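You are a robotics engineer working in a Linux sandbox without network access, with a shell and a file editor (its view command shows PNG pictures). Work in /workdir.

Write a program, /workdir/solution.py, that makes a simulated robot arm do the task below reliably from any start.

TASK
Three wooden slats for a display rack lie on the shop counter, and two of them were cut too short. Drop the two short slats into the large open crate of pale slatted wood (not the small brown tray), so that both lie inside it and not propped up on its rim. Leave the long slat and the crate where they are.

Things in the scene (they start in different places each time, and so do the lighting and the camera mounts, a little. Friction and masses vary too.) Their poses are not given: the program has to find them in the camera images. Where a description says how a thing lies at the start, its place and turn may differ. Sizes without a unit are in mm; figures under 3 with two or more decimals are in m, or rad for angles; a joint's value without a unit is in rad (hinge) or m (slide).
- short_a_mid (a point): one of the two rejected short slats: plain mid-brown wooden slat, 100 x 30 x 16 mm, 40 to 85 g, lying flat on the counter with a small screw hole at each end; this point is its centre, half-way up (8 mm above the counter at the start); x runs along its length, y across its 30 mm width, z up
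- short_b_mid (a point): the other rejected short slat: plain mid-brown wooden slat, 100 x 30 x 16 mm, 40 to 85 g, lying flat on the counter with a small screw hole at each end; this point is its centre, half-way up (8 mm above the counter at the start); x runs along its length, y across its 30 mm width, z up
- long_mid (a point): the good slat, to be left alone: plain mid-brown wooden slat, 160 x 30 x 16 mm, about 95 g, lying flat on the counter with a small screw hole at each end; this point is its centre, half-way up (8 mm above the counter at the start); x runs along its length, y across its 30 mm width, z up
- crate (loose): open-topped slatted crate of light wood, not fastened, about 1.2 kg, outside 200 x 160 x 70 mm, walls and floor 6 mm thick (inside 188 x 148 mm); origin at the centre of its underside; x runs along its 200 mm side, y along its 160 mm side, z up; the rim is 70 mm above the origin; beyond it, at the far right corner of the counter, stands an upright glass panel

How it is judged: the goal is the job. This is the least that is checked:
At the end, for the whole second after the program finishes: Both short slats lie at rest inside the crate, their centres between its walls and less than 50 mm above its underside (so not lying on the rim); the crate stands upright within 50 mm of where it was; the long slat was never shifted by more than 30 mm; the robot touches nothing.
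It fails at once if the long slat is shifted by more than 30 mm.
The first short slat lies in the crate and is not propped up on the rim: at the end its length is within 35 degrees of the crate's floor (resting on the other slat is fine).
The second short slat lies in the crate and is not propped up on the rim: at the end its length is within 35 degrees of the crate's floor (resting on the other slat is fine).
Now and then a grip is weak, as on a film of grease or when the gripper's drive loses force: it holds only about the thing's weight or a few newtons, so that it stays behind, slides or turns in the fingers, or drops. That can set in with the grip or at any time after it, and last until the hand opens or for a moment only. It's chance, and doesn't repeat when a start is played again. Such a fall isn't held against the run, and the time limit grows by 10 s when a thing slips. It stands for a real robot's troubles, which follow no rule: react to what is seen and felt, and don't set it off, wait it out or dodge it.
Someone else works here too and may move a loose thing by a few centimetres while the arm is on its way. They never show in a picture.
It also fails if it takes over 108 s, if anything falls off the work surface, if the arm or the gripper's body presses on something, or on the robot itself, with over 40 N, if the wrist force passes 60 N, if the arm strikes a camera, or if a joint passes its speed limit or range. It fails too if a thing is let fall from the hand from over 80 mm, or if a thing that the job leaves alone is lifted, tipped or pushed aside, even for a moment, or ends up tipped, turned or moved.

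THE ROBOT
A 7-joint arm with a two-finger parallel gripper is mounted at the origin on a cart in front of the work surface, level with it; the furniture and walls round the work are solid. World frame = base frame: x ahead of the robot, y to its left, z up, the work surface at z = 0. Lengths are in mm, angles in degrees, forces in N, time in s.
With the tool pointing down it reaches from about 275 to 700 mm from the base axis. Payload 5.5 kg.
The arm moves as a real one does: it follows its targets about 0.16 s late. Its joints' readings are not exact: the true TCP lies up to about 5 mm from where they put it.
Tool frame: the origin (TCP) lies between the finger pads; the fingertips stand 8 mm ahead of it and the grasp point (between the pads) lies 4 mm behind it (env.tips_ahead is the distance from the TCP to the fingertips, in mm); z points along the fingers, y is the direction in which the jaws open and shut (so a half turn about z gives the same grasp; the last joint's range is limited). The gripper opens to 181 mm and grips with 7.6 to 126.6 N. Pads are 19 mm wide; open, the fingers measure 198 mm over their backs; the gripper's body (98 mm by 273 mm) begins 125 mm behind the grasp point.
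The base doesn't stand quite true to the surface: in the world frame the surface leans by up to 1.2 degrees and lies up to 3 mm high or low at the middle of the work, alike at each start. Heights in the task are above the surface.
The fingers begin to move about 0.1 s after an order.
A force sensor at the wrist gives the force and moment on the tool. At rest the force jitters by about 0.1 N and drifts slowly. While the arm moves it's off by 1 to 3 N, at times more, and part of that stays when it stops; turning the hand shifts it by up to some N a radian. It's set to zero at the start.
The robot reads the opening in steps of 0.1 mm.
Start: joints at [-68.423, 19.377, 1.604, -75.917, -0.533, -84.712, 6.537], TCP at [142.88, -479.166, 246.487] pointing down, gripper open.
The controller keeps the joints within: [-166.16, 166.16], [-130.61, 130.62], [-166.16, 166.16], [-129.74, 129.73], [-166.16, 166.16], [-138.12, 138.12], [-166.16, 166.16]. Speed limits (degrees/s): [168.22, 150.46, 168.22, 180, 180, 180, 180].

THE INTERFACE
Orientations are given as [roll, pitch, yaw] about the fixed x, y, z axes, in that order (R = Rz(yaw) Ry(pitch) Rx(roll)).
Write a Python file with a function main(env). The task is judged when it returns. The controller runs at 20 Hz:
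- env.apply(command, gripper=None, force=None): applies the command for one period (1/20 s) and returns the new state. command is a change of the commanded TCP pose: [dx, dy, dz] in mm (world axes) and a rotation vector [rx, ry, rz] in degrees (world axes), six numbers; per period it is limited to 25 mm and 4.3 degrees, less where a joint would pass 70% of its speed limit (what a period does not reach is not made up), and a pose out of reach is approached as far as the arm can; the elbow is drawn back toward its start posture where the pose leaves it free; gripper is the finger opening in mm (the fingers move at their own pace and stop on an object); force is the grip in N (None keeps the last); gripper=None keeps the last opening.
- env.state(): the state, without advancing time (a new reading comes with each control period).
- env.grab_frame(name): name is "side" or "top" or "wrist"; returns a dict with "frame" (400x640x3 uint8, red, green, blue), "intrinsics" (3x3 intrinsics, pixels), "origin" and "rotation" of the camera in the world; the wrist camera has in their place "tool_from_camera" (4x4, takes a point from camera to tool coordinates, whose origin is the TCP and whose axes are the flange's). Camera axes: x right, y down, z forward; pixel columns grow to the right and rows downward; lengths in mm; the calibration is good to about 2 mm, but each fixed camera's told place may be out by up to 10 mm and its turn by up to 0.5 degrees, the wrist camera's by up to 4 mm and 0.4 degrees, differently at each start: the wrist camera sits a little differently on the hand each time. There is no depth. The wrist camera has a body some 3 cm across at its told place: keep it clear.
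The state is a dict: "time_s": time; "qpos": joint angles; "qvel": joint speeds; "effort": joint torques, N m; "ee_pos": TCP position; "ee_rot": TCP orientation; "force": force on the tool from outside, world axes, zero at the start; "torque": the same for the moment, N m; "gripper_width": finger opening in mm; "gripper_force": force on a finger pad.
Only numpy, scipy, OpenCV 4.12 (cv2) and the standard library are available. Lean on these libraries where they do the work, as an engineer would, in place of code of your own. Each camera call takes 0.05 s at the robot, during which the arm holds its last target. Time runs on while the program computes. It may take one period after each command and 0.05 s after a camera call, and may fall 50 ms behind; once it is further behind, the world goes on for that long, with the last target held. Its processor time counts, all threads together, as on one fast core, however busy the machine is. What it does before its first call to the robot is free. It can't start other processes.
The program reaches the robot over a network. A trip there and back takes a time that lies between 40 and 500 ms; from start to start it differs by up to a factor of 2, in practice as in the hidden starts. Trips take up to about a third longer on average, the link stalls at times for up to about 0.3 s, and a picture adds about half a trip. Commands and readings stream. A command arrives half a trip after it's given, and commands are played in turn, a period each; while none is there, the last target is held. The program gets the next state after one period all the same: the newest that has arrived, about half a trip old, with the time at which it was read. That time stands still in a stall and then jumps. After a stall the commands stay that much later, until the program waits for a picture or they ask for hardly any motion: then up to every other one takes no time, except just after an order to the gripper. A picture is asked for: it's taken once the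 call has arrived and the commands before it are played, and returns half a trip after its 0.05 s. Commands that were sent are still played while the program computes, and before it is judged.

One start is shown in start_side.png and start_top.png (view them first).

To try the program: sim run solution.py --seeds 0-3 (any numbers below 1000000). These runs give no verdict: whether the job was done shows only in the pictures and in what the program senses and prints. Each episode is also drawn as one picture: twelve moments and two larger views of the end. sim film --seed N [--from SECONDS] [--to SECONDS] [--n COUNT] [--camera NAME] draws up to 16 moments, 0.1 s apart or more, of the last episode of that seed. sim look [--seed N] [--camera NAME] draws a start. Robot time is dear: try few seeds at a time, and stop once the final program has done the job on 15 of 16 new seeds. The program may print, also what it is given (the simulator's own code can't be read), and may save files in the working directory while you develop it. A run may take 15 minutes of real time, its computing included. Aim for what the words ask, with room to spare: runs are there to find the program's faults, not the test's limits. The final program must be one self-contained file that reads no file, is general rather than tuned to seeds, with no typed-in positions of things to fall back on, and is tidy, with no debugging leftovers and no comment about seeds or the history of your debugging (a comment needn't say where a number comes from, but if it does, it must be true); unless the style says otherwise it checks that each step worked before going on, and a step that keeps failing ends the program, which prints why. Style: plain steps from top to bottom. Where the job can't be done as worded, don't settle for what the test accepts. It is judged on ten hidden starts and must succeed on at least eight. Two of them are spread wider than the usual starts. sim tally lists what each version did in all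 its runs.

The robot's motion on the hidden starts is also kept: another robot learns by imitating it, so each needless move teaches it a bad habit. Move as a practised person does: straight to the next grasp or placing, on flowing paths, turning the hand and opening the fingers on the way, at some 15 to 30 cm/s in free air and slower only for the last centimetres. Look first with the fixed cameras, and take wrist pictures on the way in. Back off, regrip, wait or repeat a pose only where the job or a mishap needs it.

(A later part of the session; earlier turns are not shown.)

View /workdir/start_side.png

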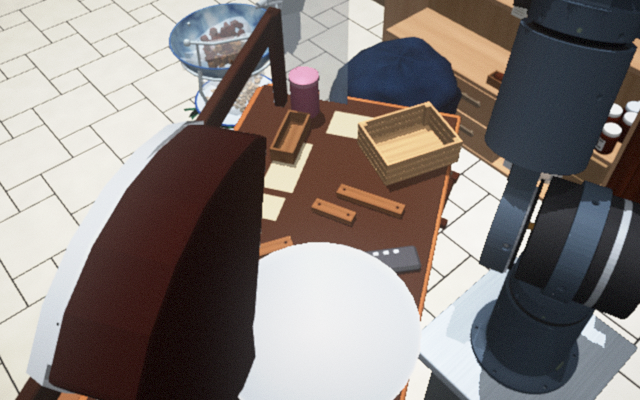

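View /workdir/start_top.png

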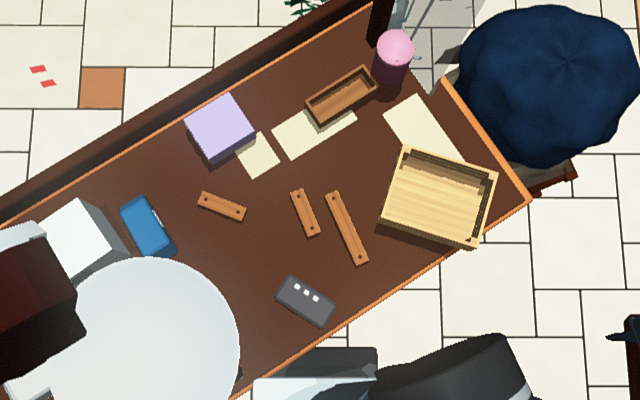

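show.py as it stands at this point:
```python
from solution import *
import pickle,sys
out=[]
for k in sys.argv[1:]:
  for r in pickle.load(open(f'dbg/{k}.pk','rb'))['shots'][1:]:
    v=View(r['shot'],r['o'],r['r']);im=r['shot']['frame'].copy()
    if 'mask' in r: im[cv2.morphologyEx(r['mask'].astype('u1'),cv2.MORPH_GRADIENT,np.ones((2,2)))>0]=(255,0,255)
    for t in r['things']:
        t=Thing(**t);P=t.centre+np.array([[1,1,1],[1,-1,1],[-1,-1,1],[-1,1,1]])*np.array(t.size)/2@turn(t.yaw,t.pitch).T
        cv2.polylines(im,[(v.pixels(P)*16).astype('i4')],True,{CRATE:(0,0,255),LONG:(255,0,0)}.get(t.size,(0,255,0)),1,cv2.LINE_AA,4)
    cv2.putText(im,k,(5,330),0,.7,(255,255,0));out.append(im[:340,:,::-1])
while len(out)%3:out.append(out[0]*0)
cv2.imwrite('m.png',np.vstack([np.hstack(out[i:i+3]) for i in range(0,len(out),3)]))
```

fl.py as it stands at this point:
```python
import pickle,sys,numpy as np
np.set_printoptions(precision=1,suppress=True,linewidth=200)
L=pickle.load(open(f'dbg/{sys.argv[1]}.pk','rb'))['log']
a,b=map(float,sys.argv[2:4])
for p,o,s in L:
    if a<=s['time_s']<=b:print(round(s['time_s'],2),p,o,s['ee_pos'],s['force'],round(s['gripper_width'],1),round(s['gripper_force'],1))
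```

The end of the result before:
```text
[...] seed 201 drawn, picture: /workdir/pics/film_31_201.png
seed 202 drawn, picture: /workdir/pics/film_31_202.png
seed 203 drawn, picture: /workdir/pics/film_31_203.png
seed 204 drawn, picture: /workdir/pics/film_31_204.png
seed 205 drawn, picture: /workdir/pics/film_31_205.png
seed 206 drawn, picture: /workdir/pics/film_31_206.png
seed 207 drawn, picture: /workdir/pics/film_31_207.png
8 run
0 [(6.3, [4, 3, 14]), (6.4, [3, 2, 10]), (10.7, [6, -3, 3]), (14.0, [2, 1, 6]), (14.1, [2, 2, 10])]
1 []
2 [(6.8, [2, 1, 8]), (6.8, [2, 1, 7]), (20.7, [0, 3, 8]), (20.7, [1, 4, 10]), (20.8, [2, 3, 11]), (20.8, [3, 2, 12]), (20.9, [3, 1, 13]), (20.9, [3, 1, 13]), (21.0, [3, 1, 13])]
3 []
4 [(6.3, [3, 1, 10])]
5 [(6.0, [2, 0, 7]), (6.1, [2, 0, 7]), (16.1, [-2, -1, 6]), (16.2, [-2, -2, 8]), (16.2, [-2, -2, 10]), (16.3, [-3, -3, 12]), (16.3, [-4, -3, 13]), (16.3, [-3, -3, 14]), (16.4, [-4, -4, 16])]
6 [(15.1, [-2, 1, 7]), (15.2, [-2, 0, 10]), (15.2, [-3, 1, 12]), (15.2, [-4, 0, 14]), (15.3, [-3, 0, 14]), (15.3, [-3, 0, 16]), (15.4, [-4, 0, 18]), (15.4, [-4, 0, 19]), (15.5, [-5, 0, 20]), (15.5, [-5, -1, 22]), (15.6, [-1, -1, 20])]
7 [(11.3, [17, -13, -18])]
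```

```bash
cd /workdir; python3 show.py 3 7 5; python3 fl.py 7 10.3 11.8; python3 fl.py 0 10.2 11; python3 fl.py 2 14.6 15.9;python3 fl.py 6 14.7 15.8
```

View /workdir/m.png

```text
10.32 [ 506.5 -217.1   32.1 -128.5    7.     0. ] 40 [ 506.1 -218.1   36.4] [-0.4 -0.1 -1.1] 29.8 16.0
10.37 [ 506.5 -217.1   32.1 -128.5    7.     0. ] 40 [ 506.1 -217.7   34.6] [-0.2 -0.  -1.1] 29.8 16.0
10.41 [ 506.5 -217.1   32.1 -128.5    7.     0. ] 40 [ 506.1 -217.6   33.6] [-0.3 -0.4 -1. ] 29.8 16.0
10.46 [ 506.5 -217.1   32.1 -128.5    7.     0. ] 40 [ 506.3 -217.4   33. ] [-0.4 -0.3 -0.6] 30.6 0.0
10.52 [ 506.5 -217.1   32.1 -128.5    7.     0. ] 40 [ 506.6 -217.2   32.8] [-0.3 -0.4 -0.1] 36.8 0.0
10.57 [ 506.4 -217.1   32.5 -128.5    7.     0. ] 40 [ 506.8 -217.    32.7] [-0.4 -0.4 -0.1] 38.8 0.0
10.62 [ 506.3 -217.3   34.2 -128.5    7.     0. ] 40 [ 506.9 -216.8   32.6] [-0.5 -0.4  0.1] 39.6 0.0
10.67 [ 506.  -217.7   38.1 -128.5    7.     0. ] 40 [ 507.  -216.5   32.5] [-0.9 -0.6 -0.3] 39.9 0.0
10.7 [ 505.5 -218.3   44.7 -128.5    7.     0. ] 40 [ 507.  -216.3   32.5] [-0.6 -0.6 -0.3] 39.9 0.0
10.77 [ 504.7 -218.7   53.5 -128.4    7.     0. ] 40 [ 507.1 -215.9   32.3] [-0.6 -0.2 -0.1] 40.0 0.0
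10.81 [ 503.6 -217.7   63.6 -127.9    7.     0. ] 40 [ 507.1 -215.7   32.3] [-0.5 -0.2 -0.4] 40.0 0.0
10.85 [ 502.  -214.1   73.9 -126.6    7.1    0. ] 40 [ 507.2 -215.5   32.2] [-0.5 -0.3 -0. ] 40.0 0.0
10.91 [ 499.8 -207.4   83.9 -124.6    7.2    0. ] 126 [ 507.3 -215.3   32.2] [-0.4 -0.2 -0.1] 40.0 0.0
10.97 [ 497.1 -198.    93.5 -121.9    7.4    0. ] 126 [ 507.4 -215.    32.1] [-0.2 -0.4 -0. ] 40.0 0.0
11.02 [ 494.3 -187.   101.6 -118.7    7.6    0. ] 126 [ 506.8 -214.7   32.3] [ 1.2 -0.8 -1. ] 40.0 0.0
11.06 [ 491.6 -175.3  107.5 -115.4    7.8    0. ] 126 [ 504.2 -213.9   33.4] [ 0.8  0.  -1.7] 40.0 0.0
11.11 [ 489.1 -163.3  110.7 -112.2    8.     0. ] 126 [ 500.5 -213.4   37.1] [-1.3  0.2 -2.5] 40.0 0.0
11.16 [ 486.7 -151.2  111.7 -108.9    8.2    0. ] 126 [ 499.  -213.7   44.1] [-0.5 -0.5 -1.7] 40.0 0.0
11.22 [ 484.5 -138.9  111.3 -105.7    8.4    0. ] 126 [ 498.9 -213.5   55. ] [ 0.7 -2.  -0.5] 40.0 0.0
11.25 [ 482.3 -126.5  110.6 -102.4    8.6    0. ] 126 [ 498.5 -212.2   61.7] [ 0.4 -2.2  0.3] 40.3 0.0
11.32 [ 480.  -114.2  109.9  -99.1    8.8    0. ] 126 [ 496.9 -206.8   75.2] [ 16.9 -13.1 -18. ] 48.7 8.9
11.37 [ 477.8 -101.9  109.1  -95.9    9.     0. ] 126 [ 495.9 -200.9   85.5] [-2.5 -1.2  0.2] 58.5 0.0
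11.42 [475.6 -89.5 108.4 -92.6   9.2   0. ] 126 [ 496.  -193.1   95.5] [ 0.8 -1.   1.8] 68.8 0.0
11.46 [473.4 -77.2 107.6 -89.3   9.4   0. ] 126 [ 495.8 -185.3  102.3] [-0.  -1.8  2.7] 77.8 0.0
11.52 [471.2 -64.9 106.9 -86.1   9.6   0. ] 126 [ 494.1 -172.3  108.5] [ 0.2 -0.9  2. ] 90.4 0.0
11.56 [468.9 -52.6 106.2 -82.8   9.8   0. ] 126 [ 492.1 -162.3  110.8] [-0.7 -0.5  2.1] 99.6 0.0
11.62 [466.7 -40.2 105.4 -79.5  10.    0. ] 126 [ 489.2 -147.9  112. ] [-0.1 -0.1  2.3] 112.2 0.0
11.67 [464.5 -27.9 104.7 -76.3  10.2   0. ] 126 [ 486.6 -135.4  111.8] [-0.9 -0.4  0.2] 121.0 0.0
11.72 [462.3 -15.6 104.  -73.   10.4   0. ] 126 [ 484.1 -122.9  111.2] [-0.7  0.3  0.2] 124.2 0.0
11.77 [460.   -3.2 103.2 -69.7  10.6   0. ] 126 [ 481.8 -110.5  110.4] [ 0.1 -0.2 -0.1] 125.4 0.0
10.22 [ 533.3 -110.1   60.8 -101.9    0.1    0. ] 40 [ 534.  -113.1   29.7] [ 0.4 -0.  -0. ] 40.0 0.0
10.26 [ 531.8 -105.2   71.1 -100.8    0.2    0. ] 40 [ 533.9 -113.    29.5] [ 0.2 -0.  -0.1] 40.0 0.0
10.32 [529.4 -96.9  81.2 -99.    0.3   0. ] 126 [ 533.7 -113.    29.5] [0.5 0.1 0.3] 40.0 0.0
10.37 [526.2 -85.8  90.8 -96.5   0.5   0. ] 126 [ 533.5 -112.9   29.5] [ 2.1 -0.3  0.3] 40.0 0.0
10.42 [522.5 -73.1  98.8 -93.6   0.8   0. ] 126 [ 530.3 -112.5   29.9] [-0.3  0.2 -1.5] 40.0 0.0
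10.47 [518.7 -59.8 104.6 -90.6   1.1   0. ] 126 [ 527.3 -112.2   32.8] [-1.   0.6 -2.8] 40.0 0.0
10.52 [514.9 -46.6 107.6 -87.6   1.3   0. ] 126 [ 526.8 -112.1   39.4] [-0.3 -0.1 -1.9] 40.0 0.0
10.57 [511.  -33.4 108.4 -84.7   1.6   0. ] 126 [ 527.2 -111.8   48.4] [ 1.3 -0.3 -1.2] 40.0 0.0
10.62 [507.2 -20.1 107.9 -81.7   1.9   0. ] 126 [ 526.7 -110.3   58.5] [ 0.7 -1.7  0.1] 40.3 0.0
10.67 [503.3  -6.9 106.9 -78.7   2.2   0. ] 126 [ 525.4 -106.4   68.4] [ 0.7 -2.   0.7] 46.0 0.0
10.71 [499.5   6.3 106.  -75.7   2.4   0. ] 126 [ 525.2 -100.7   76.8] [ 6.3 -3.1  2.5] 53.4 0.0
10.77 [495.7  19.6 105.1 -72.7   2.7   0. ] 126 [525.5 -89.1  88.6] [ 1.9 -1.7  1.1] 65.4 0.0
10.82 [491.8  32.8 104.1 -69.8   3.    0. ] 126 [524.7 -77.1  97. ] [ 1.6 -0.5  1.9] 76.0 0.0
10.87 [488.   46.  103.2 -66.8   3.2   0. ] 126 [522.2 -64.  102.9] [0.3 0.3 2.5] 86.8 0.0
10.92 [484.1  59.2 102.2 -63.8   3.5   0. ] 126 [518.8 -50.6 106.4] [-0.4  0.4  2.1] 97.8 0.0
10.97 [480.3  72.5 101.3 -60.8   3.8   0. ] 126 [514.7 -37.3 108. ] [0.2 0.4 2.3] 108.6 0.0
14.6 [ 505.   274.7   12.3 -104.    35.    -9. ] 16 [506.5 266.   24. ] [ 0.1  0.5 -0. ] 46.0 0.0
14.63 [ 505.   274.7   12.5 -104.    35.    -9. ] 16 [506.4 267.4  22.1] [ 0.  -0.2  0.2] 46.0 0.0
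14.7 [ 505.   274.7   12.7 -104.    35.    -9. ] 16 [505.9 269.9  18.6] [ 0.1  0.2 -0.2] 46.0 0.0
14.75 [ 505.   274.7   12.9 -104.    35.    -9. ] 16 [505.5 271.6  16.3] [-0.3  0.5  0.1] 46.0 0.0
14.8 [ 505.   274.7   13.1 -104.    35.    -9. ] 16 [505.  273.   14.5] [-0.2  0.4 -0.3] 46.0 0.0
14.85 [ 505.   274.7   13.3 -104.    35.    -9. ] 16 [504.7 274.   13.4] [-0.2 -0.1 -0.3] 46.0 0.0
14.9 [ 505.   274.7   13.5 -104.    35.    -9. ] 16 [504.6 274.9  12.9] [-0.3  0.2 -0.5] 46.0 0.0
14.93 [ 505.   274.7   13.7 -104.    35.    -9. ] 16 [504.5 275.4  12.8] [-0.2  0.3 -0.3] 43.5 0.0
14.98 [ 505.   274.7   13.9 -104.    35.    -9. ] 16 [504.3 276.   12.9] [-0.3  0.2  0.1] 35.7 0.0
15.05 [ 505.   274.7   14.1 -104.    35.    -9. ] 16 [504.1 276.7  13. ] [-0.4  0.2 -0.7] 29.5 15.7
15.1 [ 505.   274.7   14.2 -104.    35.    -9. ] 16 [504.  277.1  13.1] [-0.2  0.4 -0.6] 29.5 15.7
15.15 [ 505.   274.7   14.8 -104.    35.    -9. ] 16 [504.  276.9  13. ] [-0.2  0.2 -0.6] 29.5 15.7
15.18 [ 505.   274.7   16.2 -104.    35.    -9. ] 16 [504.1 276.5  13. ] [-0.   0.8  1.8] 29.5 15.7
15.24 [ 505.   274.7   18.5 -104.    35.    -9. ] 16 [504.2 275.8  12.8] [0.2 0.1 1.9] 29.4 12.2
15.29 [ 505.   274.7   21.5 -104.    35.    -9. ] 16 [504.3 275.1  12.6] [-0.5  0.4  1.3] 29.8 5.7
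15.35 [ 505.   274.7   25.  -104.    35.    -9. ] 16 [504.3 274.3  12.3] [0.1 0.6 0.8] 29.8 5.2
15.38 [ 505.   274.4   28.8 -104.    35.    -9. ] 16 [504.1 274.1  12.3] [ 0.2 -0.2  0.2] 30.0 5.1
15.45 [ 505.   273.4   33.4 -104.    35.    -9. ] 16 [503.3 274.2  12.5] [-0.1  0.3  0.1] 29.8 5.1
15.5 [ 505.1  270.9   39.  -104.    35.    -9. ] 16 [502.7 274.2  12.5] [0.2 0.4 0. ] 29.8 5.1
15.54 [ 505.2  266.8   46.1 -104.    35.    -9. ] 16 [502.2 274.2  12.6] [0.1 0.2 0.2] 29.8 5.1
15.6 [ 505.3  260.7   54.3 -104.    35.    -9. ] 16 [501.3 274.3  12.9] [-0.3  0.1 -0.5] 29.8 5.1
15.65 [ 505.5  252.1   63.2 -104.1   35.    -8.9] 16 [501.3 274.4  14.2] [-0.4 -0.1 -0.6] 29.7 5.1
15.7 [ 505.6  240.2   72.3 -104.2   35.    -8.8] 16 [501.8 274.6  16.6] [-0.3  0.3 -0.5] 29.1 4.6
15.74 [ 505.7  224.7   81.5 -104.4   35.    -8.6] 16 [502.5 274.7  19.4] [-0.4  0.2 -1.1] 21.4 0.0
15.79 [ 505.8  213.1   88.4 -104.6   35.    -8.5] 16 [503.2 274.9  23.5] [-0.2  0.8 -0.4] 18.0 0.0
15.85 [ 505.8  206.2   92.6 -104.7   35.    -8.4] 16 [503.8 274.8  29.2] [-0.3  0.6 -1.2] 16.5 0.0
15.9 [ 505.8  203.9   93.9 -104.7   35.    -8.3] 16 [503.9 274.4  34.8] [ 0.2  1.1 -0.7] 16.2 0.0
14.7 [ 495.2   88.9   11.7 -132.     0.     0. ] 16 [494.8  89.8  14.2] [-0.2  0.  -0.5] 55.9 0.0
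14.72 [ 495.2   88.9   11.9 -132.     0.     0. ] 16 [494.7  89.8  13.3] [-0.1  0.2 -0.6] 55.9 0.0
14.79 [ 495.2   88.9   12.1 -132.     0.     0. ] 16 [494.7  89.5  11.5] [-0.  -0.1 -0.3] 55.9 0.0
14.83 [ 495.2   88.9   12.3 -132.     0.     0. ] 16 [494.7  89.3  11.1] [ 0.1  0.3 -0.2] 55.9 0.0
14.9 [ 495.2   88.9   12.5 -132.     0.     0. ] 16 [495.   89.   10.9] [0.3 0.1 0.1] 48.6 0.0
14.94 [ 495.2   88.9   12.7 -132.     0.     0. ] 16 [495.   88.9  10.9] [0.2 0.2 0.2] 40.9 0.0
15.0 [ 495.2   88.9   12.9 -132.     0.     0. ] 16 [495.1  88.9  10.8] [-1.8  1.7  1.2] 29.8 17.3
15.05 [ 495.2   88.9   13.  -132.     0.     0. ] 16 [495.1  88.9  10.8] [-1.   0.5  4.8] 29.8 16.0
15.09 [ 495.2   88.9   13.6 -132.     0.     0. ] 16 [495.1  88.9  10.8] [-1.9  0.6  7.3] 29.8 16.0
15.15 [ 495.2   88.9   14.9 -132.     0.     0. ] 16 [495.1  88.9  10.8] [-2.3  0.5 10. ] 29.8 16.0
15.19 [ 495.2   88.9   17.1 -132.     0.     0. ] 16 [495.1  88.9  10.8] [-3.   0.6 11.7] 29.8 16.0
15.25 [ 495.2   88.9   20.1 -132.     0.     0. ] 16 [495.1  88.9  10.8] [-3.5  0.2 13.6] 29.8 16.0
15.28 [ 495.2   88.9   23.5 -132.     0.     0. ] 16 [495.1  88.9  10.8] [-2.9  0.1 14.1] 29.8 16.0
15.33 [ 495.2   88.9   27.3 -132.     0.     0. ] 16 [495.1  88.9  10.8] [-3.4  0.1 15.6] 29.8 16.0
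15.39 [ 495.2   88.9   32.1 -132.     0.     0. ] 16 [495.1  88.9  10.8] [-4.  -0.4 17.6] 29.8 16.0
15.44 [ 495.2   88.9   38.4 -132.     0.     0. ] 16 [495.1  88.9  10.8] [-4.4 -0.5 19.3] 29.8 16.0
15.47 [ 495.2   88.4   46.7 -131.9    0.     0. ] 16 [495.2  88.9  10.8] [-4.8 -0.5 20.3] 29.8 16.0
15.53 [ 495.    86.1   56.6 -131.7    0.     0. ] 16 [495.1  88.9  10.8] [-5.4 -0.8 22.2] 29.8 16.0
15.59 [ 494.5   80.8   67.5 -131.2    0.     0. ] 16 [495.1  88.9  10.8] [-1.3 -0.7 20. ] 29.8 16.0
15.65 [ 493.7   72.1   78.7 -130.3    0.     0. ] 16 [494.9  88.9  10.9] [ 0.2  0.8 -1.1] 29.8 16.0
15.7 [ 492.7   60.3   89.6 -129.2    0.     0. ] 16 [493.8  88.8  11.3] [ 0.3  0.3 -1.2] 29.8 16.0
15.74 [ 491.5   46.7   99.1 -127.9    0.     0. ] 16 [492.2  88.7  12.2] [-0.1  0.3 -1.3] 29.8 16.0
15.8 [ 490.3   32.7  106.2 -126.5    0.     0. ] 16 [490.   88.3  14.5] [-0.7  0.2 -1.5] 29.8 16.0
```

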